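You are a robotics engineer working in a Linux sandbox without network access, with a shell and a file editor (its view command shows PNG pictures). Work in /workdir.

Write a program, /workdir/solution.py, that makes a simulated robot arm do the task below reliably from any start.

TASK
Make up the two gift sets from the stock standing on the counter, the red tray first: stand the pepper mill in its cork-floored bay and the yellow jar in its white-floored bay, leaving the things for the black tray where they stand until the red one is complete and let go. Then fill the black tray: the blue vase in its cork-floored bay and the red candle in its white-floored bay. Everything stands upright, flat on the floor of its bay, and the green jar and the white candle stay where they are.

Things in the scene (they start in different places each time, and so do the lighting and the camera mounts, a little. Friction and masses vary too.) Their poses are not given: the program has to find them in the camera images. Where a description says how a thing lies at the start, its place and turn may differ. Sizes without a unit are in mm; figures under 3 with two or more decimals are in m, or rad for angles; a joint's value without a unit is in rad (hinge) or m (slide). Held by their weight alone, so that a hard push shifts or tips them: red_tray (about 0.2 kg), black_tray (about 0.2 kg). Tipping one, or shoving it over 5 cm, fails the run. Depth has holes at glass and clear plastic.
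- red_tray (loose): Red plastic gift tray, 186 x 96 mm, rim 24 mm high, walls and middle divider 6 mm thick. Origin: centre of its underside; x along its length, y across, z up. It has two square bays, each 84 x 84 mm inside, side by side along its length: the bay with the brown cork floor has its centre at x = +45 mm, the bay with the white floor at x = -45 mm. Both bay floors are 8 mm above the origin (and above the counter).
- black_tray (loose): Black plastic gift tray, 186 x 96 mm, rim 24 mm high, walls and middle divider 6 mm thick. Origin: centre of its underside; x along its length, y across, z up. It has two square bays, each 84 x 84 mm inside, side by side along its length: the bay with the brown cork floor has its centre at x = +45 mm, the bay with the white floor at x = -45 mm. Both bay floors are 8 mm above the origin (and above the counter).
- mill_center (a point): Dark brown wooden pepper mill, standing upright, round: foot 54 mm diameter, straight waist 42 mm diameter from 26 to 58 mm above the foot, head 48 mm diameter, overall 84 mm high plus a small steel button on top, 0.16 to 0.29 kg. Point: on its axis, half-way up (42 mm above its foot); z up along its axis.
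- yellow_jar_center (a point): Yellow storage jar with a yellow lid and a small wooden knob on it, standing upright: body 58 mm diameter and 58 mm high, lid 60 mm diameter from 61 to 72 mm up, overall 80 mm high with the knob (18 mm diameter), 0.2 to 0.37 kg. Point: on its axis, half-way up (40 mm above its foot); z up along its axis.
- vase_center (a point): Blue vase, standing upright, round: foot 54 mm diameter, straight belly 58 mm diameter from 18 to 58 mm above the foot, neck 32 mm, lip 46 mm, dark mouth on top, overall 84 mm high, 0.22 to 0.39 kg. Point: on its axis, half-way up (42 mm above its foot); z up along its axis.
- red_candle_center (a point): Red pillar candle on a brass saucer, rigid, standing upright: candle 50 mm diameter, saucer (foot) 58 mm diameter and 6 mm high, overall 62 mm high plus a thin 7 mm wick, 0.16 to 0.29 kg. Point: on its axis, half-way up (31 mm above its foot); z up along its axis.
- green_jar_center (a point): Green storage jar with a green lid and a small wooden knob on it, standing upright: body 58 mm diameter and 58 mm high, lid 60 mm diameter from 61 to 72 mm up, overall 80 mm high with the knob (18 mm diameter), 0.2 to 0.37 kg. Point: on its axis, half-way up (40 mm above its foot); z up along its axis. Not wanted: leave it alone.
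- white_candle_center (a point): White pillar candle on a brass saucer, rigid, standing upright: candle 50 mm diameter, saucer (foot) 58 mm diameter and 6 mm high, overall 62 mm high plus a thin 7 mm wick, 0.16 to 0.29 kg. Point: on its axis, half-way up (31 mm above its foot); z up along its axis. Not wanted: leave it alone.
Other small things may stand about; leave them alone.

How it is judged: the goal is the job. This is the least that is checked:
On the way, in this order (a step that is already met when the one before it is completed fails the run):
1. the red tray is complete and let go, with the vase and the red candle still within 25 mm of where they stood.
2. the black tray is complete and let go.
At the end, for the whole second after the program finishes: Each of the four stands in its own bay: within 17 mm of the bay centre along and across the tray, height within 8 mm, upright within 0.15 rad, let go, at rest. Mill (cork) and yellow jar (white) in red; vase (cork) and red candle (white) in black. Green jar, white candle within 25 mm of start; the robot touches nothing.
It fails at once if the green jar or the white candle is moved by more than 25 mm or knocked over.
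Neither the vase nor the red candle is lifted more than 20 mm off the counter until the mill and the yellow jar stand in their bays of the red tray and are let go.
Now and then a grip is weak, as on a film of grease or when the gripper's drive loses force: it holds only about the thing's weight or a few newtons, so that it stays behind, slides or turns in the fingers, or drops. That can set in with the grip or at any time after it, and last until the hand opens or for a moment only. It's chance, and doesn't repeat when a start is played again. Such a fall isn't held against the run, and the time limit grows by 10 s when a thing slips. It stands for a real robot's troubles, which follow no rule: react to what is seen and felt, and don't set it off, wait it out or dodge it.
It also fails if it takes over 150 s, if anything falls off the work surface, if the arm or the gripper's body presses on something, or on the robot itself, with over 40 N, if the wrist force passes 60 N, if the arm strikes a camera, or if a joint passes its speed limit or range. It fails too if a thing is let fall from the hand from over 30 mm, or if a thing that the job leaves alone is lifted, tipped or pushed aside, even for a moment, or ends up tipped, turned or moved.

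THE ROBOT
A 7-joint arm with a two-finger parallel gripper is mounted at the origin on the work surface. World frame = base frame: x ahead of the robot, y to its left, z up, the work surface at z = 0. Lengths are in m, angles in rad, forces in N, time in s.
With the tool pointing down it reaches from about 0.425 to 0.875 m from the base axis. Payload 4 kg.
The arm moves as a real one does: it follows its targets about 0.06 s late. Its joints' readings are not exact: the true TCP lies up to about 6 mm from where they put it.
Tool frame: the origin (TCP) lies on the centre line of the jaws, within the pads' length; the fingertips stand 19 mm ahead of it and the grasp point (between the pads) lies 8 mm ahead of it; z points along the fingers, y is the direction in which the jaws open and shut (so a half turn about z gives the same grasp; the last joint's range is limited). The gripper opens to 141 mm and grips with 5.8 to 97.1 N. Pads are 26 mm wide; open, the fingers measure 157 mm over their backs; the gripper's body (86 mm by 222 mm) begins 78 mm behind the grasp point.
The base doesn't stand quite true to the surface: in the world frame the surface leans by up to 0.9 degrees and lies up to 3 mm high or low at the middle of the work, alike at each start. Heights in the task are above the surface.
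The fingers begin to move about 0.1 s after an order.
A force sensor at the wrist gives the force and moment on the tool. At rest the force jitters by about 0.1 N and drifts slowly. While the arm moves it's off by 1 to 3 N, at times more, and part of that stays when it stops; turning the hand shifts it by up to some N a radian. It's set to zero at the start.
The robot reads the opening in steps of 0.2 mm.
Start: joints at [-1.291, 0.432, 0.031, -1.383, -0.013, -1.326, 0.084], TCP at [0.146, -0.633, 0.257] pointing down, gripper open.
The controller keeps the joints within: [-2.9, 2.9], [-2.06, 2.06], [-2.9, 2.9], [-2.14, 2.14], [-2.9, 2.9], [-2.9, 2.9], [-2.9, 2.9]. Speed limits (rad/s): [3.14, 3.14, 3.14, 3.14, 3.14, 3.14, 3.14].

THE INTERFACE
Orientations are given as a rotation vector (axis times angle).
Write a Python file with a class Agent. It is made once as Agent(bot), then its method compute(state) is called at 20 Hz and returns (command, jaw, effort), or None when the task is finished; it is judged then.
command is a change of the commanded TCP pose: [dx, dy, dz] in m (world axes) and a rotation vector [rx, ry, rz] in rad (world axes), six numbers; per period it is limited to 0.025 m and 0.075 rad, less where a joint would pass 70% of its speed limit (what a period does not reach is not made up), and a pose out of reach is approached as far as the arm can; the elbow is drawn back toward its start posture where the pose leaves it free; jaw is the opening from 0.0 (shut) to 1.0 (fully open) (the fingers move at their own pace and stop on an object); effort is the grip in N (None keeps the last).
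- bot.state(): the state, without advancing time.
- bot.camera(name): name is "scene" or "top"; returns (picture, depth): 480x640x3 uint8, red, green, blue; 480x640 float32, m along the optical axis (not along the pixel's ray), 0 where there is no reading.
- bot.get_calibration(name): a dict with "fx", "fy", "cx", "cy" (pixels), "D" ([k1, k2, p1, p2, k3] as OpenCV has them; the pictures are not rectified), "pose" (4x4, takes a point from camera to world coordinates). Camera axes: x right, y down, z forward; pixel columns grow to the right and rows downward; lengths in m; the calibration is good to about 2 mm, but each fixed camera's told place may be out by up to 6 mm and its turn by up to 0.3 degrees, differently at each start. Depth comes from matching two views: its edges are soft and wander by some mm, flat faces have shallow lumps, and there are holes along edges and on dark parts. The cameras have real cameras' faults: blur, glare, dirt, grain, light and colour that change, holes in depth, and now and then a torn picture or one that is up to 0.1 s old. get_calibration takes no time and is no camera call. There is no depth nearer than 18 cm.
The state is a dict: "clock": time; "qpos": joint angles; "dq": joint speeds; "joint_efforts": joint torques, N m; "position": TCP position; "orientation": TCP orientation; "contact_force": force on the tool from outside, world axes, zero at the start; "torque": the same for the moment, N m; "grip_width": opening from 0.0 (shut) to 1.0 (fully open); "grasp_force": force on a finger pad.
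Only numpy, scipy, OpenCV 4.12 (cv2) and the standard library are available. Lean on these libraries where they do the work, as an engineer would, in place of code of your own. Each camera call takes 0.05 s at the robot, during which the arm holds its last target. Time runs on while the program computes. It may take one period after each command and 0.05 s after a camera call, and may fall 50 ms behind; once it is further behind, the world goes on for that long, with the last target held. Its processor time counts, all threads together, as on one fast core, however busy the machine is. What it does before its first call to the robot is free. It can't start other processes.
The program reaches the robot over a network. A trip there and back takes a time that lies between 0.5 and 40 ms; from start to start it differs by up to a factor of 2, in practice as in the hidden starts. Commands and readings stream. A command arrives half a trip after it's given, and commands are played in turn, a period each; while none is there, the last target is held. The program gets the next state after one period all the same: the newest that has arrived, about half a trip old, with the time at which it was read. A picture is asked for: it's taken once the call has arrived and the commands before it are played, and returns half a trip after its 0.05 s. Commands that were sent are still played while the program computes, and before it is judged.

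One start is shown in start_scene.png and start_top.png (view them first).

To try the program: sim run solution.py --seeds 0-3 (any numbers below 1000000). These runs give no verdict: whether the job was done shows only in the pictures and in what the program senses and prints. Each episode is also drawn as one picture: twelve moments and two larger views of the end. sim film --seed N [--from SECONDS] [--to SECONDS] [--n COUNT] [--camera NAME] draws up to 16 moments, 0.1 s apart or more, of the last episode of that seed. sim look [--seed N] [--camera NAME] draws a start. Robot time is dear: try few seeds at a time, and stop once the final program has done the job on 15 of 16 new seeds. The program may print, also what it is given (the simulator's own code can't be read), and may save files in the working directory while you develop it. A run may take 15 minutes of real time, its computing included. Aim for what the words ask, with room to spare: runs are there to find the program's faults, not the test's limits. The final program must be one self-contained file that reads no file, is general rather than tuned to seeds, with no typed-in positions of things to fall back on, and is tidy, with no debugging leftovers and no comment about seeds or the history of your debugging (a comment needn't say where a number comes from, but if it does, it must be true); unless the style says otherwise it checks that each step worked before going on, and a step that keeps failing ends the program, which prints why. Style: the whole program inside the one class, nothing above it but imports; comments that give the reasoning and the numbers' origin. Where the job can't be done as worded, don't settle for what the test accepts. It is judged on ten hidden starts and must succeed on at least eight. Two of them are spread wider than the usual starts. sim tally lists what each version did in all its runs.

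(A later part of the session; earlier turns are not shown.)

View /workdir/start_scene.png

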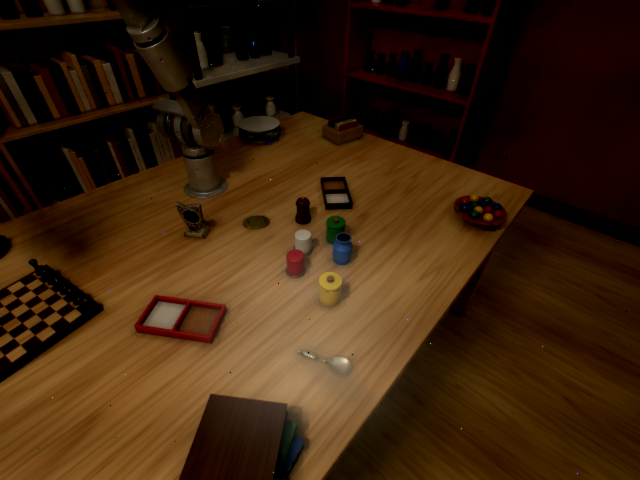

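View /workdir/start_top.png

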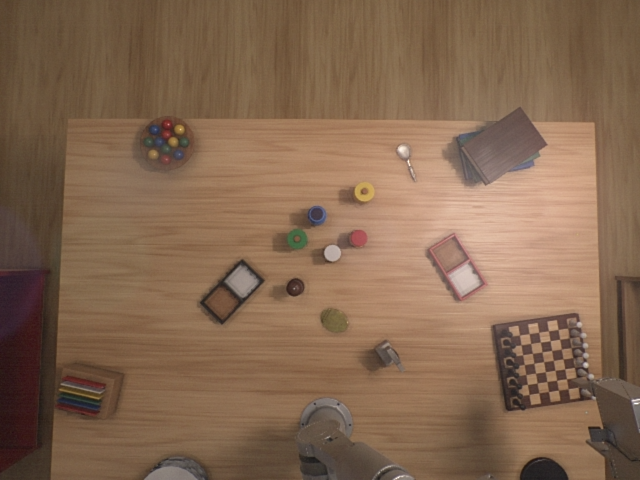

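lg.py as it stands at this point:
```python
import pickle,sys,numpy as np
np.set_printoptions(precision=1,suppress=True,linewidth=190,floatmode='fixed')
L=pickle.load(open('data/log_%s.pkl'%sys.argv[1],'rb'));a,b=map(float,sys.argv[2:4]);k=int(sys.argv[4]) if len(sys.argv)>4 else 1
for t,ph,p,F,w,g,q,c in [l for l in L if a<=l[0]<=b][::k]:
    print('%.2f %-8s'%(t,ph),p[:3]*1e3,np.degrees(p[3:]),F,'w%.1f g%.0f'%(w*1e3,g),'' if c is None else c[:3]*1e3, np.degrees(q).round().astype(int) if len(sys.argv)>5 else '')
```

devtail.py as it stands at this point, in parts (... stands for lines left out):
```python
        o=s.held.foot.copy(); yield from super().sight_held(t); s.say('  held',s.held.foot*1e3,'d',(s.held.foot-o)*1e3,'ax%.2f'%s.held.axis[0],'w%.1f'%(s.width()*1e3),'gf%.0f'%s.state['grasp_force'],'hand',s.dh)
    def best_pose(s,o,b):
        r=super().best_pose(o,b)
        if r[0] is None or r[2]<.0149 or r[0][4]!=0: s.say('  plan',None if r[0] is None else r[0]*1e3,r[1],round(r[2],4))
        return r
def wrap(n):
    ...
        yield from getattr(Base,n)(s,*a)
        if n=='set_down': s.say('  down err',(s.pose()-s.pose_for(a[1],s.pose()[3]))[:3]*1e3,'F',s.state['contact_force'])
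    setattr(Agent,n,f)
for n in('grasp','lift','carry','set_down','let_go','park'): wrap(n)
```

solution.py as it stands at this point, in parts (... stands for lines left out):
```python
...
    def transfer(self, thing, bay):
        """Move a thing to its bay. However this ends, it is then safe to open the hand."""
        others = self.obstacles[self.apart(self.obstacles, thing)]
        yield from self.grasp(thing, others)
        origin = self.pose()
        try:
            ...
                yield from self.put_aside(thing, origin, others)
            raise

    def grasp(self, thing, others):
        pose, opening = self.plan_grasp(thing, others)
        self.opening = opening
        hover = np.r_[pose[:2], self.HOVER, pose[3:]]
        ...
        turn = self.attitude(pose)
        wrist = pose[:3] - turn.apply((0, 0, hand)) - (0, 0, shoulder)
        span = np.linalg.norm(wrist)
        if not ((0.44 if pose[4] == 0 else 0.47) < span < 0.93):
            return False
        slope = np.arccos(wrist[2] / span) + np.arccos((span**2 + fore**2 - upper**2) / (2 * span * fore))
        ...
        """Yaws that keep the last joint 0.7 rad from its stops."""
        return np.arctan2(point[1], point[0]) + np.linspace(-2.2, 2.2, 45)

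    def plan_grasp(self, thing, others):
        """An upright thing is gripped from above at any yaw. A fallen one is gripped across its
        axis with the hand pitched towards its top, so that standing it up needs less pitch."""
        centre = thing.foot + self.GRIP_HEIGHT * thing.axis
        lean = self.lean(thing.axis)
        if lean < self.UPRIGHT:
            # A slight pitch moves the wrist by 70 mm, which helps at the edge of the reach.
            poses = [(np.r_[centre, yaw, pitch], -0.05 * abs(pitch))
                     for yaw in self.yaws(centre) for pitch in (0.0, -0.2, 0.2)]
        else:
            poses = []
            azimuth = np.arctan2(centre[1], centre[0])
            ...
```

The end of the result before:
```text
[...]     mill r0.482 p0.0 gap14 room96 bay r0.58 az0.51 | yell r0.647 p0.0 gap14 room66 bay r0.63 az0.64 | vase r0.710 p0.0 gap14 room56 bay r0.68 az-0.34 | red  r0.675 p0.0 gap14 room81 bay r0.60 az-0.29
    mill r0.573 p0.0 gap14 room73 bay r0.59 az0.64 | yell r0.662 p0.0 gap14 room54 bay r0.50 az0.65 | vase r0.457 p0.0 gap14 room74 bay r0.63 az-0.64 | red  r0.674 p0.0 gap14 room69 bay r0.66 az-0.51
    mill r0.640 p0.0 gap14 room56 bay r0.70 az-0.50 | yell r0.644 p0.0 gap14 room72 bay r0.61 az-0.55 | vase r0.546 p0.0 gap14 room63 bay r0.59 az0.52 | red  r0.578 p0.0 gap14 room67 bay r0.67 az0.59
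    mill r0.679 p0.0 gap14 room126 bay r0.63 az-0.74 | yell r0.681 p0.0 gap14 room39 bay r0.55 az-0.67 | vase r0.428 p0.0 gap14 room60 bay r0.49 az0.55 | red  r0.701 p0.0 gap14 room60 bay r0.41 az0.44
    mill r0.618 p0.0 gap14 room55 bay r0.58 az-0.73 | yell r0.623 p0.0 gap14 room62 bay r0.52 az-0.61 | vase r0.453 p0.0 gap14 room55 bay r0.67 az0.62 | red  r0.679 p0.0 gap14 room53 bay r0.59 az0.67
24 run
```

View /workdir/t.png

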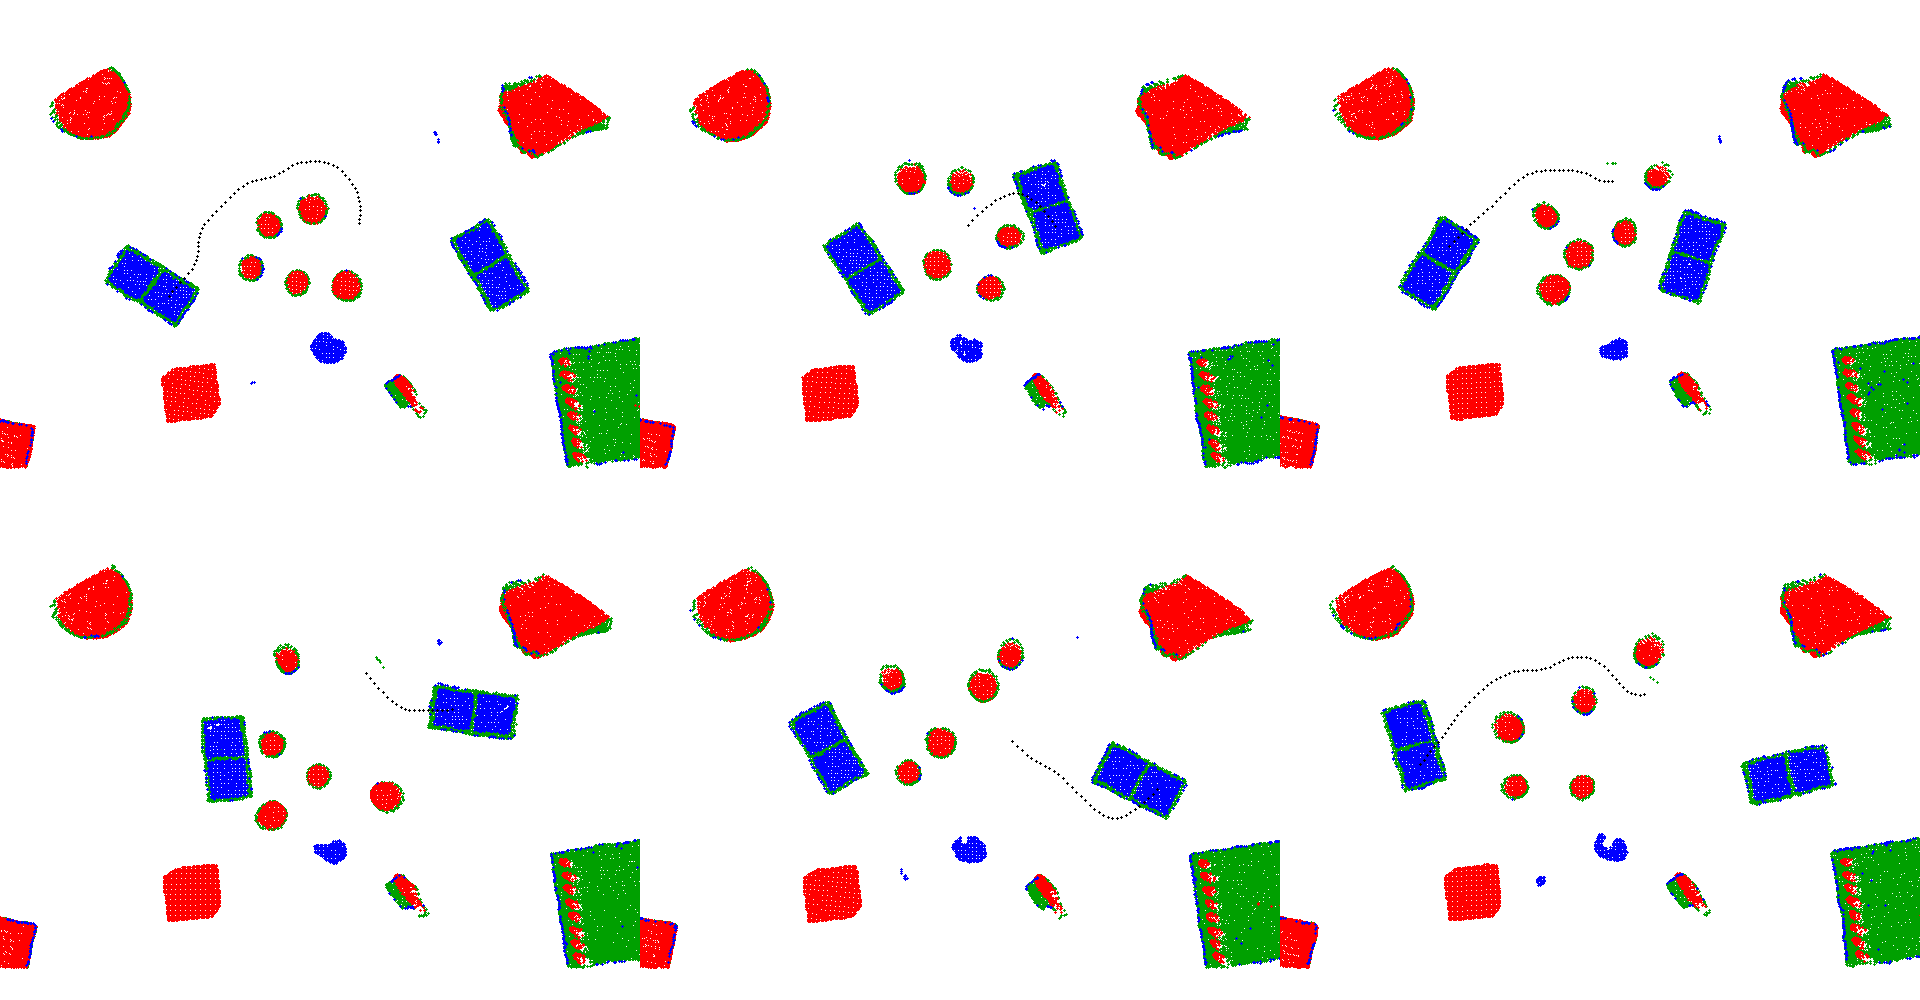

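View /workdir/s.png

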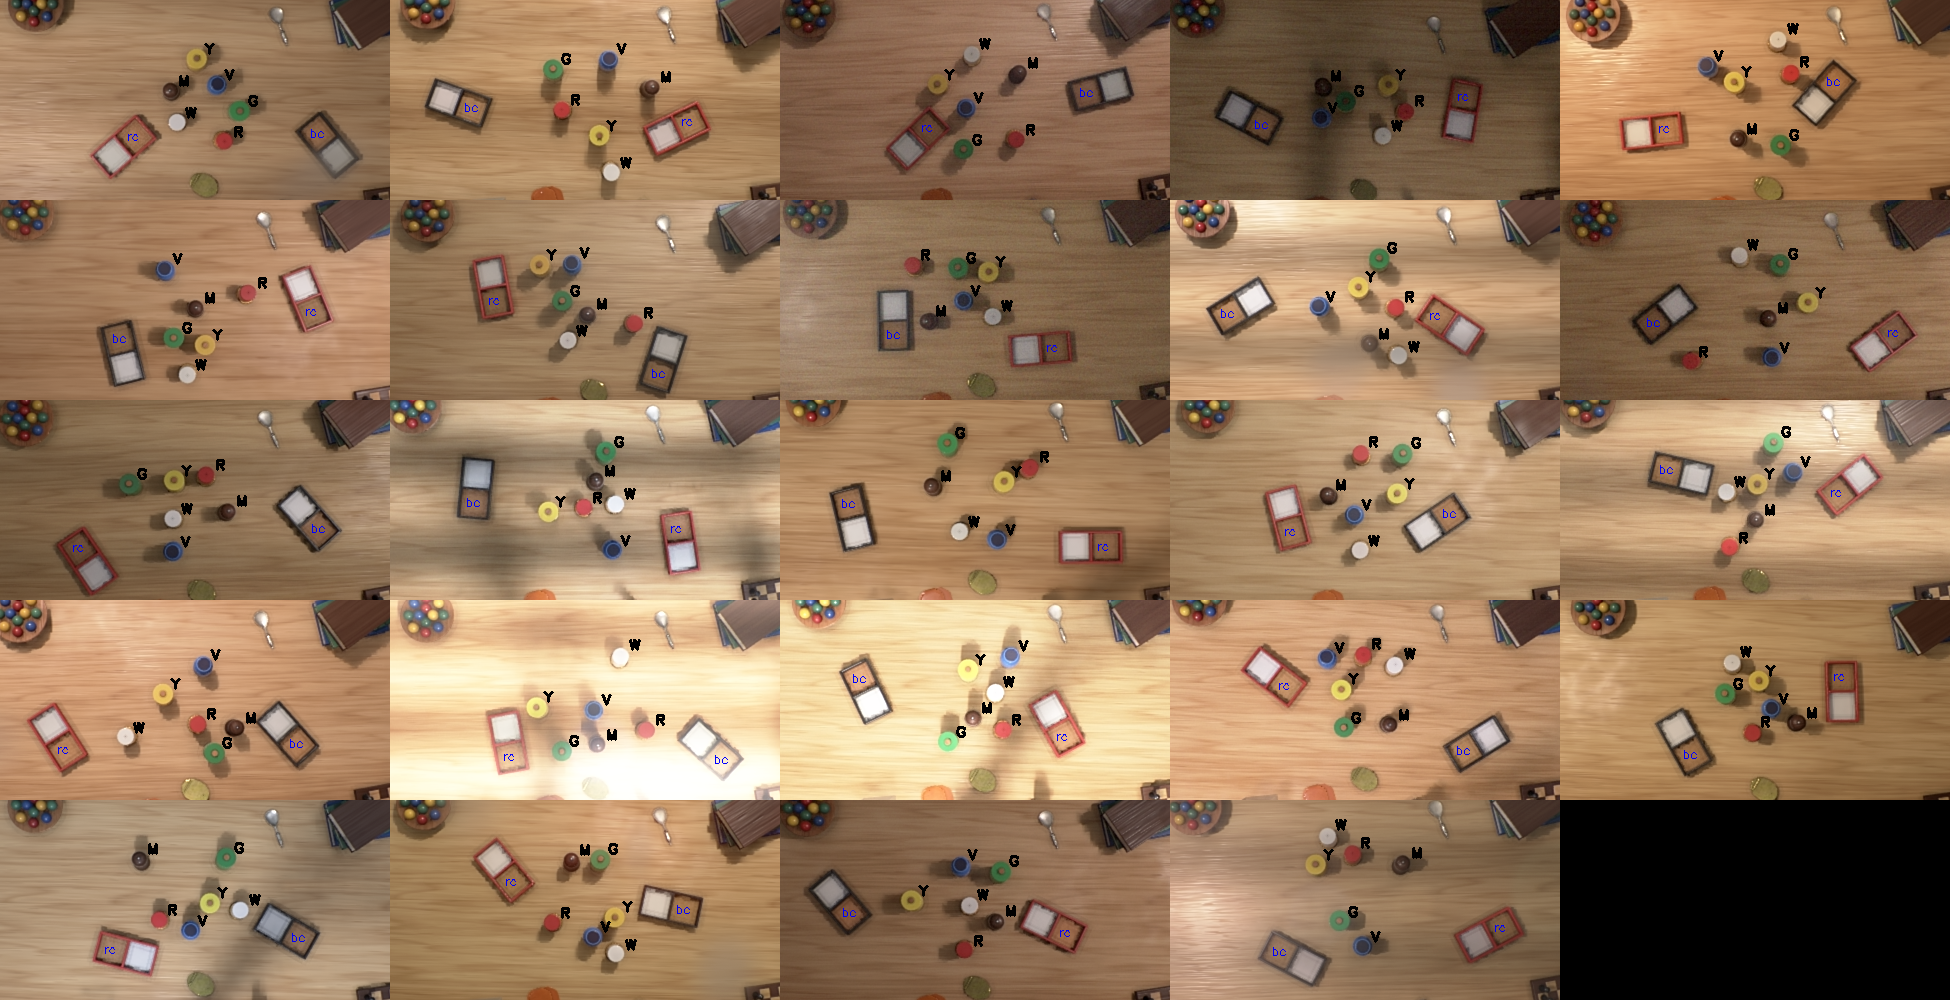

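```bash
cd /workdir; python3 - <<'E'
s=open('solution.py').read()
def rep(a,b):
    global s
    assert s.count(a)>=1,a
    s=s.replace(a,b)
rep("(0.44 if pose[4] == 0 else 0.47) < span < 0.93","0.46 < span < 0.93")
rep("yield from self.grasp(thing, others)","yield from self.grasp(thing, bay, others)")
rep("def grasp(self, thing, others):","def grasp(self, thing, bay, others):")
rep("self.plan_grasp(thing, others)","self.plan_grasp(thing, bay, others)")
rep("def plan_grasp(self, thing, others):","def plan_grasp(self, thing, bay, others):")
rep('''            # A slight pitch moves the wrist by 70 mm, which helps at the edge of the reach.
            poses = [(np.r_[centre, yaw, pitch], -0.05 * abs(pitch))
                     for yaw in self.yaws(centre) for pitch in (0.0, -0.2, 0.2)]
''','''            # A slight pitch moves the wrist by 70 mm, which helps at the edge of the reach. The
            # hand keeps its pitch until it lets go, so that has to suit the bay as well.
            goal = bay + (0, 0, self.GRIP_HEIGHT)
            poses = [(np.r_[centre, yaw, pitch], -0.05 * abs(pitch)) for pitch in (0.0, -0.2, 0.2)
                     if sum(self.reachable(np.r_[goal, yaw, pitch]) for yaw in self.yaws(goal)) > 20
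                     for yaw in self.yaws(centre)]
''')
rep("if sum(self.reachable(np.r_[goal, yaw, pitch]) for yaw in self.yaws(goal)) > 20","if any(self.reachable(np.r_[goal, yaw, pitch]) for yaw in self.yaws(goal))")
open('solution.py','w').write(s)
s=open('devtail.py').read()
s=s.replace("'let_go','park')","'let_go','park','put_aside')").replace("        if r[0] is None or r[2]<.0149 or r[0][4]!=0:","        if r[0] is None or r[2]<.008 or r[0][4]!=0:")
open('devtail.py','w').write(s)
E
cat > topple.py <<'E'

Dev=Agent
class Agent(Dev):
    done=()
    def carry(s,thing,target,yaw,others):
        rng=np.random.default_rng(int(float(s.tag)*1e4)+len(s.done))
        if thing.name in VICTIMS and thing.name not in s.done:
            s.done+=(thing.name,)
            for spot in s.free_spots(others,.11):
                for k in range(10):
                    p=np.r_[spot[:2],.045,np.arctan2(spot[1],spot[0])+rng.uniform(-2,2),rng.choice([-.95,.95])]
                    if s.best_pose([(p,.09,0)],others)[2]>.014: break
                else: continue
                break
            yield from s.convey(p+(0,0,.06,0,0),others,.25,s.dropped)
            yield from s.follow([s.pose()-(0,0,s.underside(thing)-.004,0,0)],.1)
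            s.say('TOPPLE'); yield from s.move_jaws(.09); s.opening=.09; s.lost_it=lambda:(s.__dict__.pop('lost_it'),True)[1]
            raise s.Failed('toppled on purpose')
        yield from super().carry(thing,target,yaw,others)
E
cat solution.py devtail.py > dev.py; sim run dev.py --seeds 32
(cat dev.py topple.py; echo "VICTIMS=('mill','red candle')") > t1.py; (cat dev.py topple.py; echo "VICTIMS=('yellow jar','vase')") > t2.py; sim run t1.py --seeds 10; sim run t2.py --seeds 11
```

```text
seed 32: ran (71.91 s, 1.68 s of it while the program computed)
  peaks (forces smoothed over 0.04 s; joint_speed as a share of its limit): {'wrist_N': 8.7, 'joint_speed': 0.34}
  printed:
    1.8 mill [ 667.9 -122.2   -1.2]
    4.6  hand [-1.4 -3.5  3.8]
    8.7   held [ 2.  -0.  36.8] d [ 1.3 -0.  -0.4] ax-0.03 w45.1 gf32 hand [-0.3 -0.7 -0.1]
    11.3   held [ 1.1  2.4 37.8] d [-0.9  2.4  1. ] ax-0.00 w45.1 gf32 hand [-1.5  2.5  2. ]
    14.2   down err [-0.1  0.  -1.7] F [0.1 0.1 0.6]
    18.2 yellow jar [669.6 130.1  -0.4]
    21.1  hand [ 3.1 -3.6 -2.2]
    25.8   held [ 3.6 -1.6 37.8] d [ 1.8 -1.6  0.6] ax-0.03 w58.3 gf32 hand [ 0.4  0.5 -0.1]
    29.2   held [ 3.2  0.7 36.8] d [-0.3  2.3 -1. ] ax-0.03 w58.3 gf32 hand [-2.9  2.3  1.7]
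    32.1   down err [ 0.3 -0.4 -0.9] F [-1.4  1.2  7.4]
    36.0 vase [427.8   1.4   0. ]
    36.0   plan [ 427.8    1.4   38.  -196.7  200. ] 0.086 0.015
    38.4  hand [ 2.6 -1.5 -1.6]
    42.2   held [ 7.9  0.2 36.1] d [-0.   0.2 -0.6] ax-0.19 w57.7 gf32 hand [-0.2  1.1 -0.4]
    42.2   plan [ 416.4  254.5   44.9 -653.1  193.8] 0.088 0.014
    45.6   held [ 6.6  2.2 36.5] d [-1.3  2.   0.5] ax-0.16 w57.7 gf32 hand [ 1.4  1.9 -0.1]
    48.4   down err [ 0.3 -0.3  0.9] F [ 0.5 -0.7  6.8]
    53.2 red candle [700.6  23.2  -0.3]
    53.2   plan [ 700.6   23.2   37.7 -467.  -200. ] 0.078 0.015
    55.8  hand [-2.2 -2.7  1. ]
    59.4   held [-7.7  2.3 34. ] d [-0.9  2.3 -1. ] ax0.22 w49.6 gf32 hand [ 0.3  0.1 -0.4]
    59.4   plan [  375.9   174.6    42.9 -1562.9  -220.9] 0.08 0.0095
    62.2   held [-9.4 -0.3 33.1] d [-1.7 -2.5 -0.9] ax0.25 w49.6 gf32 hand [1.8 2.6 0. ]
    65.0   down err [ 0.2 -0.4  1.6] F [-0.4 -0.7  6.6]
    Both trays are complete.
    tag 0.4888
      FINAL mill [-0.4 -0.3 -1. ] 0.0
      FINAL yellow jar [-1.1 -0.4 -0.3] 0.0
      FINAL vase [ 1.3 -3.7 -0.1] 0.0
      FINAL red candle [-0.6 -0.7  0.1] 0.0
      moved green jar [-0.1 -0.2 -0.1]  moved white candle [-0.2 -0.2 -0.2]  tray black [  0.1  -0.1 -14.1]  tray red [0.1 0.  1.5]
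seed 32 drawn, picture: /workdir/pics/film_45_32.png
1 run
seed 10: ran (109.24 s, 2.16 s of it while the program computed)
  peaks (forces smoothed over 0.04 s; joint_speed as a share of its limit): {'wrist_N': 9.77, 'joint_speed': 0.76}
  printed:
    1.3 mill [494.9 -83.7  -0.7]
    3.9  hand [3.4 1.4 4.9]
    7.9   held [ 1.8 -0.2 39. ] d [ 0.7 -0.2  0.9] ax-0.02 w45.1 gf32 hand [0.2 0.3 0.2]
    7.9   plan None None 0.0
    7.9   plan None None 0.0
    7.9   plan [ 493.9 -107.5   45.  -436.5  950. ] 0.09 0.015
    12.2 TOPPLE
    13.0 s, mill: toppled on purpose
    16.1 SEARCH mill [ 494.  -103.9   27.8] [ 89.5 -44.   -7.1]
    18.1 mill [ 493.5 -104.5   27.7]
    18.1   plan [ 528.  -120.3   25.3 -431.1  800. ] 0.07 0.015
    20.3  hand [-0.9 -0.9  0. ]
    24.9   held [-27.7   0.   24.7] d [0. 0. 0.] ax0.74 w42.6 gf27 hand [0.4 2.5 0.6]
    24.9   plan [ 608.6  239.    45.1 1673.8 -835.3] 0.07200000000000001 0.0143
    30.7   held [-27.7   0.4  22.4] d [ 0.   0.4 -2.2] ax0.74 w42.6 gf27 hand [ 3.4 -4.1  0. ]
    33.1   down err [1.1 0.4 4.7] F [-0.6 -0.7  2.7]
    37.5 yellow jar [596.3  63.8  -0.4]
    39.9  hand [-1.8  1.5  0.6]
    43.5   held [ 0.7 -0.7 36.7] d [-0.  -0.7 -0.9] ax-0.03 w58.3 gf32 hand [ 0.5  1.3 -0.5]
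    46.5   held [-4.6 -0.2 37.3] d [-5.3  0.5  0.6] ax0.08 w58.3 gf32 hand [2.  1.7 2.2]
    49.8   down err [ 0.6 -1.1  0.5] F [ 0.4 -0.3  1.4]
    54.2 vase [689.  108.2   0.3]
    56.7  hand [-2.4 -3.2 -1.2]
    60.4   held [-0.8 -0.9 36.7] d [-1.6 -0.9 -0.7] ax0.02 w57.7 gf32 hand [0.7 0.7 0.5]
    63.7   held [-0.6  0.4 36.4] d [ 0.2  1.3 -0.4] ax-0.01 w57.7 gf32 hand [-3.6  1.9 -2.5]
    66.4   down err [-0.3 -0.4  0.5] F [-1.9  1.5  8.3]
    70.4 red candle [703.6   0.2  -0.7]
    73.1  hand [ 2.  -1.9  1.6]
    76.9   held [-1.2 -0.3 38.5] d [-2.  -0.3 -0.7] ax0.03 w49.6 gf32 hand [ 0.8 -0.6 -0.3]
    76.9   plan [ 703.7   49.7   45.  1735.8  950. ] 0.09 0.015
    82.4 TOPPLE
    83.2 s, red candle: toppled on purpose
    86.7 SEARCH red candle [705.7  46.6  27.8] [-20.4  97.7  -5.5]
    88.7 red candle [705.1  46.2  27.5]
    88.7   plan [  697.8    83.5    26.1 -1377.9  -800. ] 0.078 0.015
    92.0  hand [ 0.1 -0.9 -2.4]
    96.1   held [29.2 -2.9 24.3] d [ 1.  -2.9 -1.8] ax-0.74 w49.8 gf32 hand [ 2.3 -0.3 -1.2]
    96.1   plan [  461.8  -399.1    45.9 -1209.9   831.1] 0.08 0.01
    101.0   held [32.4 -5.9 29.4] d [ 3.3 -3.   5.1] ax-0.77 w49.8 gf32 hand [-6.1  1.1  0.9]
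    103.9   down err [-0.1  0.1  0.7] F [-0.2  0.3  5.6]
    Both trays are complete.
    tag 0.5006
      FINAL mill [-2.7  1.8 -0.7] 0.0
      FINAL yellow jar [-5.2  2.7 -1.1] 0.0
      FINAL vase [0.3 0.7 0.3] 0.0
      FINAL red candle [2.1 5.8 0. ] 0.0
      moved green jar [-0.1 -0.   0.3]  moved white candle [-0.2 -0.6  0.5]  tray black [ 0.  -0.1  0.4]  tray red [ 0.3  0.8 -4.5]
seed 10 drawn, picture: /workdir/pics/film_46_10.png
1 run
seed 11: ran (109.54 s, 2.44 s of it while the program computed)
  peaks (forces smoothed over 0.04 s; joint_speed as a share of its limit): {'wrist_N': 6.38, 'joint_speed': 0.77}
  printed:
    1.3 mill [447.9 -30.5  -1.7]
    4.0  hand [-4.5 -6.7  1.7]
    8.2   held [ 0.7 -0.9 34.4] d [-0.1 -0.9 -3.2] ax0.00 w45.1 gf32 hand [-0.1  1.  -0.3]
    13.1   held [ 1.9 -2.6 35. ] d [ 1.2 -1.6  0.5] ax0.00 w45.1 gf32 hand [ 0.7  4.4 -0.3]
    15.9   down err [0.4 0.2 0.1] F [0.3 0.4 5.5]
    20.1 yellow jar [559.6 150.    0.1]
    22.6  hand [-0.1 -4.   0.6]
    26.3   held [ 1.1  0.2 35.9] d [ 0.5  0.2 -0.9] ax-0.01 w58.3 gf32 hand [ 0.1  0.4 -0.6]
    26.3   plan None None 0.0
    26.3   plan None None 0.0
    26.3   plan None None 0.0
    26.3   plan None None 0.0
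    26.3   plan None None 0.0
    26.3   plan [ 659.9  100.8   45.  1200.3 -950. ] 0.09 0.015
    31.8 TOPPLE
    32.4 s, yellow jar: toppled on purpose
    35.8 SEARCH yellow jar [663.2 106.5  28.4] [-36.3 -93.2   0.4]
    37.8 yellow jar [662.3 106.2  28.3]
    37.8   plan [ 648.9   70.7   28.7 1211.4 -640. ] 0.086 0.015
    40.3  hand [-1.8 -7.2 -3.1]
    44.7   held [28.5 -0.9 24.5] d [-0.9 -0.9  1.9] ax-0.74 w57.7 gf32 hand [-0.1 -0.2 -1.1]
    44.7   plan [ 500.5  252.    45.6 1668.9  832.9] 0.088 0.0112
    48.5   held [28.   1.6 12.7] d [ -0.6   2.5 -11.8] ax-0.81 w57.7 gf32 hand [ 1.6  5.4 -1.5]
    51.8   down err [ 0.3  0.  -0.2] F [-0.6  0.6  2.2]
    56.1 vase [550.6 -19.5  -0.1]
    58.6  hand [-0.3  0.4  6.2]
    62.3   held [ 1.1  0.8 35.7] d [ 0.7  0.8 -1.6] ax-0.01 w57.7 gf32 hand [-0.1  0.4 -0.1]
    62.3   plan [ 551.3  -18.8   45.  1241.7  950. ] 0.09 0.015
    67.1 TOPPLE
    67.8 s, vase: toppled on purpose
    71.9 SEARCH vase [548.7 -27.3  27.5] [32.8 94.5 -1.4]
    74.0 vase [547.9 -26.5  27.3]
    74.0   plan [ 561.3    9.    27.1 1209.   800. ] 0.086 0.015
    77.1  hand [ 0.9  0.4 -4.8]
    81.5   held [-25.4  -1.4  24.2] d [ 0.5 -1.4 -3.3] ax0.70 w57.9 gf32 hand [-0.4 -1.2 -0.3]
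    81.5   plan [ 400.7 -414.5   43.   695.4 -768.8] 0.088 0.007
    85.9   held [-28.4  -1.4  26.1] d [-3.1  0.   1.9] ax0.72 w57.9 gf32 hand [-1.   1.2  2.1]
    88.7   down err [0.2 0.2 1. ] F [-0.8  0.3  4.6]
    93.8 red candle [ 490.1 -176.9    0.7]
    95.8  hand [0.6 0.7 3.1]
    99.4   held [ 1.1  1.5 39.7] d [0.2 1.5 2.2] ax0.01 w49.6 gf32 hand [-0.6 -0.4  0.1]
    101.3   held [ 1.1  2.2 38.3] d [ 0.   0.7 -1.4] ax0.01 w49.6 gf32 hand [-0.7 -0.2  0.5]
    104.1   down err [-0.   0.1  0.1] F [-0.6  0.6  5.2]
    Both trays are complete.
    tag 0.4707
      FINAL mill [-1.   2.9 -1.5] 0.0
      FINAL yellow jar [ 1.8  1.5 -0.1] 0.0
      FINAL vase [2.3 0.8 0.1] 0.0
      FINAL red candle [ 1.  -0.4 -0.3] 0.0
      moved green jar [ 0.1 -0.2 -0.4]  moved white candle [0.4 0.2 0.3]  tray black [ 0.5  0.  -5.2]  tray red [0.5 0.3 3.9]
seed 11 drawn, picture: /workdir/pics/film_47_11.png
1 run
```

View /workdir/pics/film_47_11.png

```bash
cd /workdir; python3 - <<'E'
import pickle,numpy as np
np.set_printoptions(precision=2,suppress=True,linewidth=170)
for tag in('0.5006','0.4707','0.4888'):
    L=pickle.load(open('data/log_%s.pkl'%tag,'rb'))
    q=np.array([l[6] for l in L]);t=np.array([l[0] for l in L]);v=abs(np.diff(q,axis=0)/np.diff(t)[:,None])/3.14
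    print(q.min(0),q.max(0));print([(round(t[i],1),L[i][1],v[i].argmax()+1,round(v[i].max(),2)) for i in np.flatnonzero(v.max(1)>.6)])
E
python3 lg.py 0.4707 44.5 52 4 q; python3 lg.py 0.5006 24.5 33.5 4 q
```

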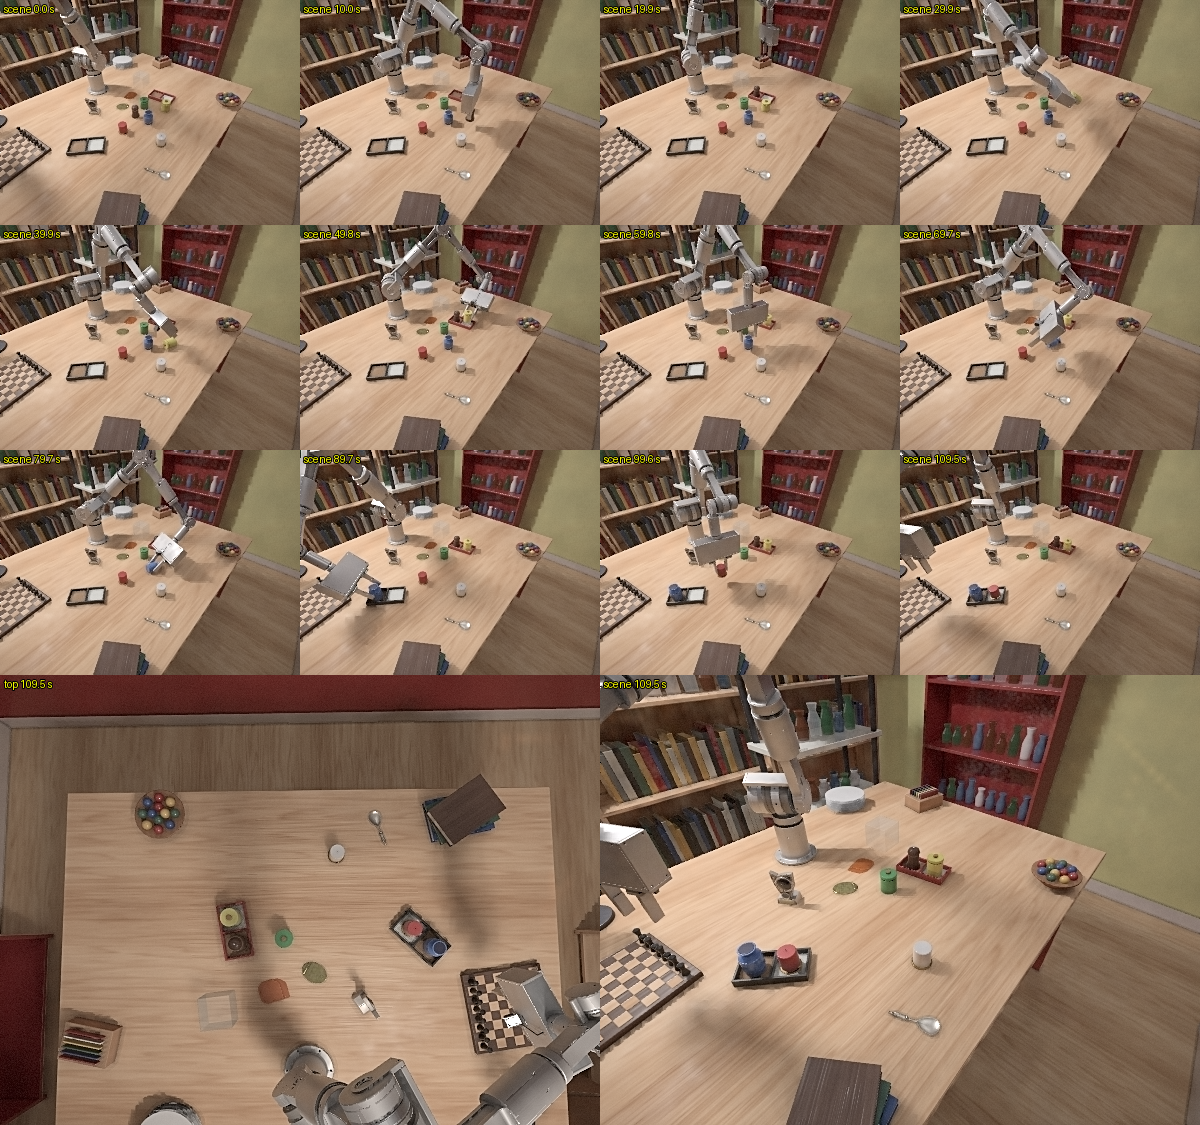

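```text
[-1.29  0.21 -0.7  -2.04 -0.9  -2.04 -2.1 ] [ 1.23  1.07  0.7  -0.79  0.75 -0.72  2.16]
[(np.float64(35.5), 'park', np.int64(7), np.float64(0.67)), (np.float64(35.5), 'park', np.int64(7), np.float64(0.72)), (np.float64(35.6), 'park', np.int64(7), np.float64(0.65)), (np.float64(35.6), 'park', np.int64(7), np.float64(0.74)), (np.float64(35.7), 'park', np.int64(7), np.float64(0.69)), (np.float64(35.7), 'park', np.int64(7), np.float64(0.67)), (np.float64(35.8), 'park', np.int64(7), np.float64(0.72)), (np.float64(35.8), 'park', np.int64(7), np.float64(0.69)), (np.float64(35.9), 'park', np.int64(7), np.float64(0.71)), (np.float64(35.9), 'park', np.int64(7), np.float64(0.7)), (np.float64(36.0), 'park', np.int64(7), np.float64(0.68)), (np.float64(36.0), 'park', np.int64(7), np.float64(0.64))]
[-1.33  0.13 -0.43 -2.12 -0.64 -1.67 -2.27] [ 1.26  0.95  0.48 -1.3   1.02 -0.41  0.86]
[(np.float64(28.6), 'lift', np.int64(7), np.float64(0.63)), (np.float64(28.6), 'lift', np.int64(7), np.float64(0.68)), (np.float64(28.7), 'lift', np.int64(7), np.float64(0.7)), (np.float64(28.7), 'lift', np.int64(7), np.float64(0.7)), (np.float64(28.8), 'lift', np.int64(7), np.float64(0.7)), (np.float64(28.8), 'lift', np.int64(7), np.float64(0.7)), (np.float64(28.9), 'lift', np.int64(7), np.float64(0.7)), (np.float64(28.9), 'lift', np.int64(7), np.float64(0.7)), (np.float64(29.0), 'lift', np.int64(7), np.float64(0.7)), (np.float64(29.0), 'lift', np.int64(7), np.float64(0.67)), (np.float64(29.1), 'lift', np.int64(7), np.float64(0.71)), (np.float64(29.1), 'lift', np.int64(7), np.float64(0.7)), (np.float64(29.2), 'lift', np.int64(7), np.float64(0.69)), (np.float64(29.2), 'lift', np.int64(7), np.float64(0.69)), (np.float64(29.3), 'lift', np.int64(7), np.float64(0.67)), (np.float64(34.3), 'park', np.int64(7), np.float64(0.62)), (np.float64(34.3), 'park', np.int64(7), np.float64(0.66)), (np.float64(34.4), 'park', np.int64(7), np.float64(0.69)), (np.float64(34.4), 'park', np.int64(7), np.float64(0.69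)), (np.float64(34.5), 'park', np.int64(7), np.float64(0.67)), (np.float64(34.5), 'park', np.int64(7), np.float64(0.74)), (np.float64(34.6), 'park', np.int64(7), np.float64(0.66)), (np.float64(34.6), 'park', np.int64(7), np.float64(0.69)), (np.float64(34.7), 'park', np.int64(7), np.float64(0.74)), (np.float64(34.7), 'park', np.int64(7), np.float64(0.63)), (np.float64(34.8), 'park', np.int64(7), np.float64(0.6))]
[-1.29  0.23 -0.47 -2.07 -0.17 -1.32 -0.24] [ 1.15  0.66  0.3  -1.39  0.2  -0.7   2.27]
[]
44.66 lift     [649.3  71.3 149.5] [ 69.4 -36.7] [ 0.1  0.0 -2.7] w57.7 g32 [0.0 0.0 0.0] [-15  26  10 -97  39 -54 -98]
44.86 carry    [648.8  71.3 149.7] [ 69.3 -36.7] [ 0.1 -0.4 -3.9] w57.7 g32 [0.0 0.0 2.2] [-15  26  10 -97  39 -54 -98]
45.06 carry    [649.2  71.4 156.6] [ 69.4 -36.7] [ 0.3  0.2 -2.3] w57.7 g32 [ 0.0 -0.0  0.0] [-15  25  10 -97  39 -55 -98]
45.26 carry    [649.2  71.3 157.1] [ 69.4 -36.7] [-0.0 -0.2 -3.3] w57.7 g32 [-0.6  0.7  0.0] [-15  25  10 -97  39 -55 -98]
45.46 carry    [644.8  73.2 157.0] [ 69.7 -34.7] [ 0.7 -1.3 -3.0] w57.7 g32 [-3.8  4.3  0.2] [-14  25  10 -97  36 -55 -95]
45.66 carry    [627.6  91.4 157.4] [ 71.9 -26.8] [ 1.3 -0.9 -2.9] w57.7 g32 [-6.8  7.2  0.1] [ -6  23   8 -97  27 -55 -86]
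45.86 carry    [598.1 121.4 158.1] [ 76.0 -14.8] [ 0.5  0.1 -3.1] w57.7 g32 [-7.3  6.5 -0.0] [  5  22   6 -96  14 -57 -73]
46.06 carry    [566.4 153.8 160.1] [80.5 -2.6] [-0.8  1.4 -1.5] w57.7 g32 [-7.3  6.5 -0.3] [ 17  22   4 -96   1 -61 -60]
46.26 carry    [539.6 176.6 160.0] [84.1  9.9] [-0.5 -0.1 -1.9] w57.7 g32 [-5.2  7.5 -0.5] [ 27  23   3 -96 -11 -67 -50]
46.46 carry    [520.9 203.4 158.2] [87.8 22.6] [-1.3  0.2 -3.0] w57.7 g32 [-2.2  7.8 -0.3] [ 36  28   3 -93 -19 -75 -42]
46.66 carry    [510.9 233.5 156.4] [91.7 34.9] [ 0.9  0.7 -2.8] w57.7 g32 [-3.0  5.7 -0.1] [ 44  34   2 -89 -26 -83 -37]
46.86 carry    [497.2 258.0 154.9] [94.8 42.9] [-0.8  2.3 -4.6] w57.7 g32 [-0.9  1.4  0.3] [ 49  38   2 -87 -30 -89 -34]
47.06 carry    [497.8 255.8 157.7] [94.9 45.8] [-0.1  0.3 -3.2] w57.7 g32 [ 0.0  0.0 -0.0] [ 50  40   1 -86 -31 -91 -34]
47.26 carry    [501.5 249.4 157.9] [94.6 46.5] [ 0.5  0.7 -2.7] w57.7 g32 [-0.2  0.3 -2.8] [ 50  40   0 -86 -31 -91 -35]
47.46 carry    [502.3 251.2 145.4] [94.8 46.8] [ 0.2  1.3 -2.6] w57.7 g32 [-0.2  0.1 -5.5] [ 51  41  -1 -86 -31 -90 -34]
47.66 carry    [499.8 253.1 121.8] [95.5 47.3] [ 0.3  0.8 -3.4] w57.7 g32 [ 0.1 -0.2 -5.5] [ 52  43  -2 -87 -31 -88 -33]
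47.86 carry    [499.7 252.0 101.0] [95.9 47.8] [ 0.5  0.5 -4.4] w57.7 g32 [ 0.1 -0.0 -1.3] [ 52  45  -2 -87 -31 -86 -33]
48.06 set_down [499.7 251.2  96.6] [95.8 47.9] [-0.0  0.4 -3.2] w57.7 g32 [0.0 0.0 0.0] [ 53  45  -3 -87 -30 -86 -33]
48.42 set_down [501.4 256.8  95.3] [95.8 47.9] [ 0.0  0.4 -3.0] w57.7 g32 [0.0 0.0 0.0] [ 53  45  -3 -87 -30 -86 -33]
48.62 set_down [501.6 256.7  94.3] [95.8 48.4] [ 0.6  0.7 -3.0] w57.7 g32 [-0.3 -0.8  0.1] [ 54  46  -4 -87 -30 -86 -33]
48.82 set_down [500.0 252.9  94.9] [95.9 51.0] [-0.2  0.3 -3.3] w57.7 g32 [-0.3 -0.9 -0.0] [ 55  47  -5 -86 -31 -87 -33]
49.02 set_down [499.2 249.0  95.6] [95.8 53.4] [-0.0  0.4 -3.4] w57.7 g32 [-0.2 -0.4 -0.1] [ 55  48  -6 -86 -31 -88 -32]
49.22 set_down [499.0 247.7  95.9] [95.7 54.3] [ 0.0  0.5 -2.5] w57.7 g32 [-0.1 -0.1 -2.4] [ 56  49  -6 -86 -31 -89 -32]
49.42 set_down [499.3 247.0  89.0] [95.7 54.5] [ 0.1 -0.0 -3.1] w57.7 g32 [-0.1  0.0 -2.4] [ 56  49  -7 -86 -31 -88 -32]
49.62 set_down [499.1 248.1  78.8] [95.7 54.3] [-0.2  0.6 -3.0] w57.7 g32 [-0.1 -0.2 -2.4] [ 56  50  -7 -86 -31 -87 -32]
49.82 set_down [498.5 247.2  68.9] [95.7 54.4] [-0.3  0.5 -3.2] w57.7 g32 [ 0.0 -0.1 -2.4] [ 56  51  -7 -86 -31 -87 -32]
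50.02 set_down [497.9 246.6  62.5] [95.8 54.5] [-0.1  0.7 -3.4] w57.7 g32 [ 0.0  0.0 -0.6] [ 56  52  -7 -86 -31 -86 -31]
50.22 set_down [497.9 246.2  59.8] [95.8 54.5] [ 0.1  0.4 -3.3] w57.7 g32 [ 0.1  0.1 -1.2] [ 57  52  -8 -86 -30 -86 -31]
50.42 set_down [497.6 246.0  54.6] [96.0 54.6] [ 0.1  0.4 -3.1] w57.7 g32 [ 0.1  0.1 -1.2] [ 57  52  -8 -86 -30 -85 -31]
50.62 set_down [498.3 246.8  49.9] [95.9 54.5] [ 0.1  0.6 -3.1] w57.7 g32 [ 0.0  0.0 -1.2] [ 57  53  -8 -86 -30 -85 -31]
50.82 set_down [498.7 247.3  45.1] [95.8 54.5] [-0.3  0.2 -3.3] w57.7 g32 [-0.0 -0.0 -0.6] [ 57  53  -8 -86 -30 -85 -31]
51.02 set_down [498.7 247.2  43.3] [95.7 54.5] [ 0.0  0.4 -3.1] w57.7 g32 [-0.0 -0.0 -0.6] [ 57  53  -8 -86 -30 -85 -31]
51.22 set_down [498.7 247.2  41.4] [95.7 54.5] [-0.4  0.6 -3.0] w57.7 g32 [-0.0 -0.0 -0.6] [ 57  54  -9 -86 -30 -84 -31]
51.42 set_down [498.5 247.1  38.9] [95.8 54.5] [-0.1  0.2 -3.1] w57.7 g32 [-0.0 -0.0 -0.6] [ 57  54  -9 -86 -30 -84 -31]
51.62 set_down [499.0 246.9  37.9] [96.4 54.6] [-1.2  1.7  2.8] w57.7 g32 [-0.0  0.0  1.2] [ 57  54  -9 -86 -30 -84 -32]
51.82 let_go   [498.8 246.9  37.9] [96.0 54.6] [-0.5  1.0  2.7] w57.7 g32 [0.0 0.0 0.0] [ 57  54  -9 -86 -29 -84 -31]
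24.54 lift     [ 528.2 -117.2  146.0] [-24.3  45.8] [ 0.2  0.0 -2.1] w42.6 g27 [0.0 0.0 0.0] [ -19   47   11  -69    4 -109   16]
24.90 lift     [ 527.4 -119.6  146.8] [-24.7  45.8] [ 0.1 -0.2 -1.9] w42.6 g27 [0.0 0.0 0.0] [ -19   47   11  -69    4 -109   16]
25.10 carry    [ 527.3 -118.9  147.6] [-24.6  45.9] [ 0.0 -0.0 -2.4] w42.6 g27 [-0.0 -0.2  2.8] [ -19   47   11  -69    4 -109   16]
25.30 carry    [ 527.9 -118.1  156.1] [-24.4  45.9] [ 0.1 -0.2 -1.2] w42.6 g27 [-0.1 -0.3 -0.0] [ -19   46   11  -68    4 -110   16]
25.50 carry    [ 527.9 -118.0  156.6] [-24.4  45.8] [ 0.1 -0.3 -1.6] w42.6 g27 [-0.1 -0.4  0.1] [ -19   46   10  -68    4 -110   16]
25.70 carry    [ 528.7 -119.0  157.4] [-24.4  45.7] [-1.6  1.4 -3.0] w42.6 g27 [ 3.9 -3.6  0.0] [ -19   46   10  -68    4 -110   15]
25.90 carry    [ 547.2 -136.9  159.9] [-21.8  43.2] [-0.5  0.1 -1.8] w42.6 g27 [ 8.1 -7.8 -0.2] [ -19   47   11  -65    1 -110   13]
26.10 carry    [ 580.1 -169.1  158.7] [-16.7  39.3] [ 0.2 -0.2 -1.8] w42.6 g27 [ 9.7 -7.5  0.0] [ -19   49   12  -60   -4 -111    8]
26.30 carry    [ 617.7 -202.5  158.9] [-10.8  34.5] [ 0.4 -1.5 -2.5] w42.6 g27 [12.3 -0.3  0.2] [ -19   51   13  -54   -9 -110    2]
26.50 carry    [ 668.0 -202.6  158.5] [-2.5 28.3] [-0.5 -0.9 -1.5] w42.6 g27 [12.1  2.3  0.1] [ -17   52   14  -50  -13 -107   -4]
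26.70 carry    [ 716.9 -186.9  158.0] [ 5.7 22.3] [ 0.9 -1.4 -1.0] w42.6 g27 [10.1  7.0  0.1] [ -15   53   15  -47  -15 -103   -9]
26.90 carry    [ 755.9 -164.0  157.6] [11.8 17.3] [ 0.2 -1.9 -1.7] w42.6 g27 [8.2 9.3 0.1] [ -13   53   16  -45  -16 -100  -13]
27.10 carry    [ 789.0 -125.6  152.9] [18.4 12.4] [ 1.7 -1.1 -2.6] w42.6 g27 [ 2.1 12.2  0.4] [-10  52  17 -46 -16 -95 -17]
27.30 carry    [798.6 -76.9 155.0] [26.4  6.3] [ 0.9  0.1 -1.0] w42.6 g27 [ 0.9 12.3  0.3] [ -9  47  17 -54 -14 -85 -21]
27.50 carry    [804.9 -21.6 156.7] [34.8 -0.1] [ 0.4  1.4 -0.7] w42.6 g27 [ 0.4 12.3  0.0] [ -7  43  18 -62 -12 -77 -26]
27.70 carry    [802.9  23.0 156.2] [42.7 -6.0] [ 1.1 -0.7 -1.3] w42.6 g27 [-1.3 12.2  0.1] [ -7  39  19 -68  -9 -69 -33]
27.90 carry    [798.8  72.3 156.6] [ 50.7 -12.3] [-0.6 -0.6 -2.0] w42.6 g27 [-0.3 12.2  0.0] [ -8  37  21 -73  -4 -63 -41]
28.10 carry    [795.8 123.1 156.1] [ 58.9 -18.7] [ 1.0 -0.9 -2.4] w42.6 g27 [-4.4 11.4  0.0] [-10  36  25 -76   0 -58 -50]
28.30 carry    [776.2 166.6 155.9] [ 66.4 -24.4] [ 0.5  0.2 -2.1] w42.6 g27 [-8.8  8.6 -0.0] [-12  34  28 -80   6 -55 -59]
28.50 carry    [739.0 201.1 156.8] [ 73.2 -29.8] [ 1.9  1.4 -1.9] w42.6 g27 [-11.8   3.6  -0.2] [-15  32  32 -86  13 -52 -70]
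28.70 carry    [695.4 215.4 156.6] [ 80.3 -35.7] [ 0.1  0.0 -2.3] w42.6 g27 [-10.7   5.8  -0.2] [-20  31  36 -92  21 -52 -83]
28.90 carry    [652.9 236.0 157.7] [ 87.7 -41.4] [ 0.9  0.4 -1.3] w42.6 g27 [-8.7  0.2 -0.3] [-24  31  39 -95  27 -54 -94]
29.10 carry    [622.4 235.8 158.3] [ 92.8 -45.2] [-0.1 -0.0 -2.9] w42.6 g27 [-2.2  0.3 -0.2] [ -26   31   40  -97   31  -57 -102]
29.30 carry    [614.1 239.1 158.6] [ 94.2 -46.7] [ 0.3  0.2 -1.7] w42.6 g27 [ 0.0  0.0 -0.2] [ -26   31   39  -97   33  -58 -104]
29.50 carry    [609.9 242.7 156.0] [ 94.3 -47.2] [ 0.4  0.2 -1.8] w42.6 g27 [ 0.1 -0.1 -1.4] [ -25   31   38  -97   34  -59 -105]
29.70 carry    [608.8 244.2 147.3] [ 94.7 -47.4] [-0.6  0.1 -1.4] w42.6 g27 [ 0.1 -0.6 -5.9] [ -24   32   36  -97   34  -59 -107]
29.90 carry    [610.7 243.5 124.8] [ 95.6 -47.7] [ 0.4  0.5 -1.8] w42.6 g27 [-0.3 -0.7 -5.9] [ -23   34   35  -97   35  -58 -109]
30.10 carry    [610.3 236.6 102.0] [ 95.5 -47.9] [ 0.1  0.1 -3.1] w42.6 g27 [-0.2  0.2 -1.4] [ -23   36   34  -98   35  -57 -112]
30.30 set_down [609.4 237.6  96.7] [ 95.6 -48.0] [ 0.5  0.3 -1.7] w42.6 g27 [0.0 0.0 0.0] [ -22   37   33  -98   36  -56 -113]
30.66 set_down [608.8 238.6  95.2] [ 95.8 -48.0] [ 0.1  0.3 -2.0] w42.6 g27 [0.0 0.0 0.0] [ -21   37   32  -98   36  -57 -113]
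30.86 set_down [611.6 233.2  95.9] [ 95.4 -47.8] [ 1.4 -2.5 -2.2] w42.6 g27 [-0.4  0.8 -0.1] [ -21   36   31  -98   37  -57 -113]
31.06 set_down [609.2 240.0  97.0] [ 96.0 -47.6] [ 0.2  0.1 -1.9] w42.6 g27 [-0.1  0.1 -0.2] [ -19   36   30  -98   37  -57 -114]
31.26 set_down [609.7 240.6  95.1] [ 96.3 -47.5] [ 0.5 -0.5 -1.1] w42.6 g27 [-0.2  0.1 -2.4] [ -19   36   29  -98   38  -57 -114]
31.46 set_down [611.3 237.6  85.5] [ 95.9 -47.5] [ 0.4  0.2 -1.6] w42.6 g27 [-0.3  0.2 -2.4] [ -19   37   28  -98   39  -56 -115]
31.66 set_down [609.5 237.0  73.9] [ 95.4 -47.5] [ 0.3  0.2 -1.7] w42.6 g27 [-0.2  0.3 -2.4] [ -18   38   27  -98   39  -55 -116]
31.86 set_down [607.3 240.3  66.9] [ 95.5 -47.6] [ 0.5  0.1 -1.8] w42.6 g27 [ 0.0  0.0 -0.6] [ -17   38   27  -98   40  -55 -117]
32.06 set_down [605.8 241.6  63.5] [ 95.6 -47.6] [ 0.1  0.1 -2.1] w42.6 g27 [ 0.3 -0.1 -1.2] [ -17   38   26  -98   40  -55 -118]
32.26 set_down [606.9 241.0  58.6] [ 95.6 -47.6] [ 0.2 -0.2 -2.0] w42.6 g27 [ 0.1 -0.0 -1.2] [ -17   39   26  -98   40  -55 -118]
32.46 set_down [608.6 240.2  54.0] [ 95.7 -47.6] [ 0.5 -0.2 -1.9] w42.6 g27 [-0.0  0.1 -1.2] [ -16   39   25  -98   40  -55 -119]
32.66 set_down [608.5 240.8  49.3] [ 95.8 -47.6] [ 0.3  0.2 -2.0] w42.6 g27 [-0.1 -0.0 -0.0] [ -16   40   25  -98   41  -55 -119]
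32.86 set_down [608.9 240.9  48.4] [ 95.8 -47.6] [-0.1 -0.5 -0.2] w42.6 g27 [-0.1 -0.0 -0.6] [ -16   40   24  -98   41  -55 -120]
33.06 let_go   [609.1 241.1  48.3] [ 95.8 -47.6] [-0.6 -0.7  2.7] w42.6 g27 [0.0 0.0 0.0] [ -15   40   24  -98   41  -55 -120]
33.26 let_go   [608.7 240.7  47.8] [ 95.8 -47.5] [ 0.2 -0.2  0.2] w51.5 g0 [0.0 0.0 0.0] [ -15   40   23  -98   41  -55 -120]
33.46 let_go   [608.2 240.9  47.8] [ 95.7 -47.6] [0.1 0.0 0.1] w71.1 g0 [0.0 0.0 0.0] [ -15   40   23  -98   42  -55 -120]
```

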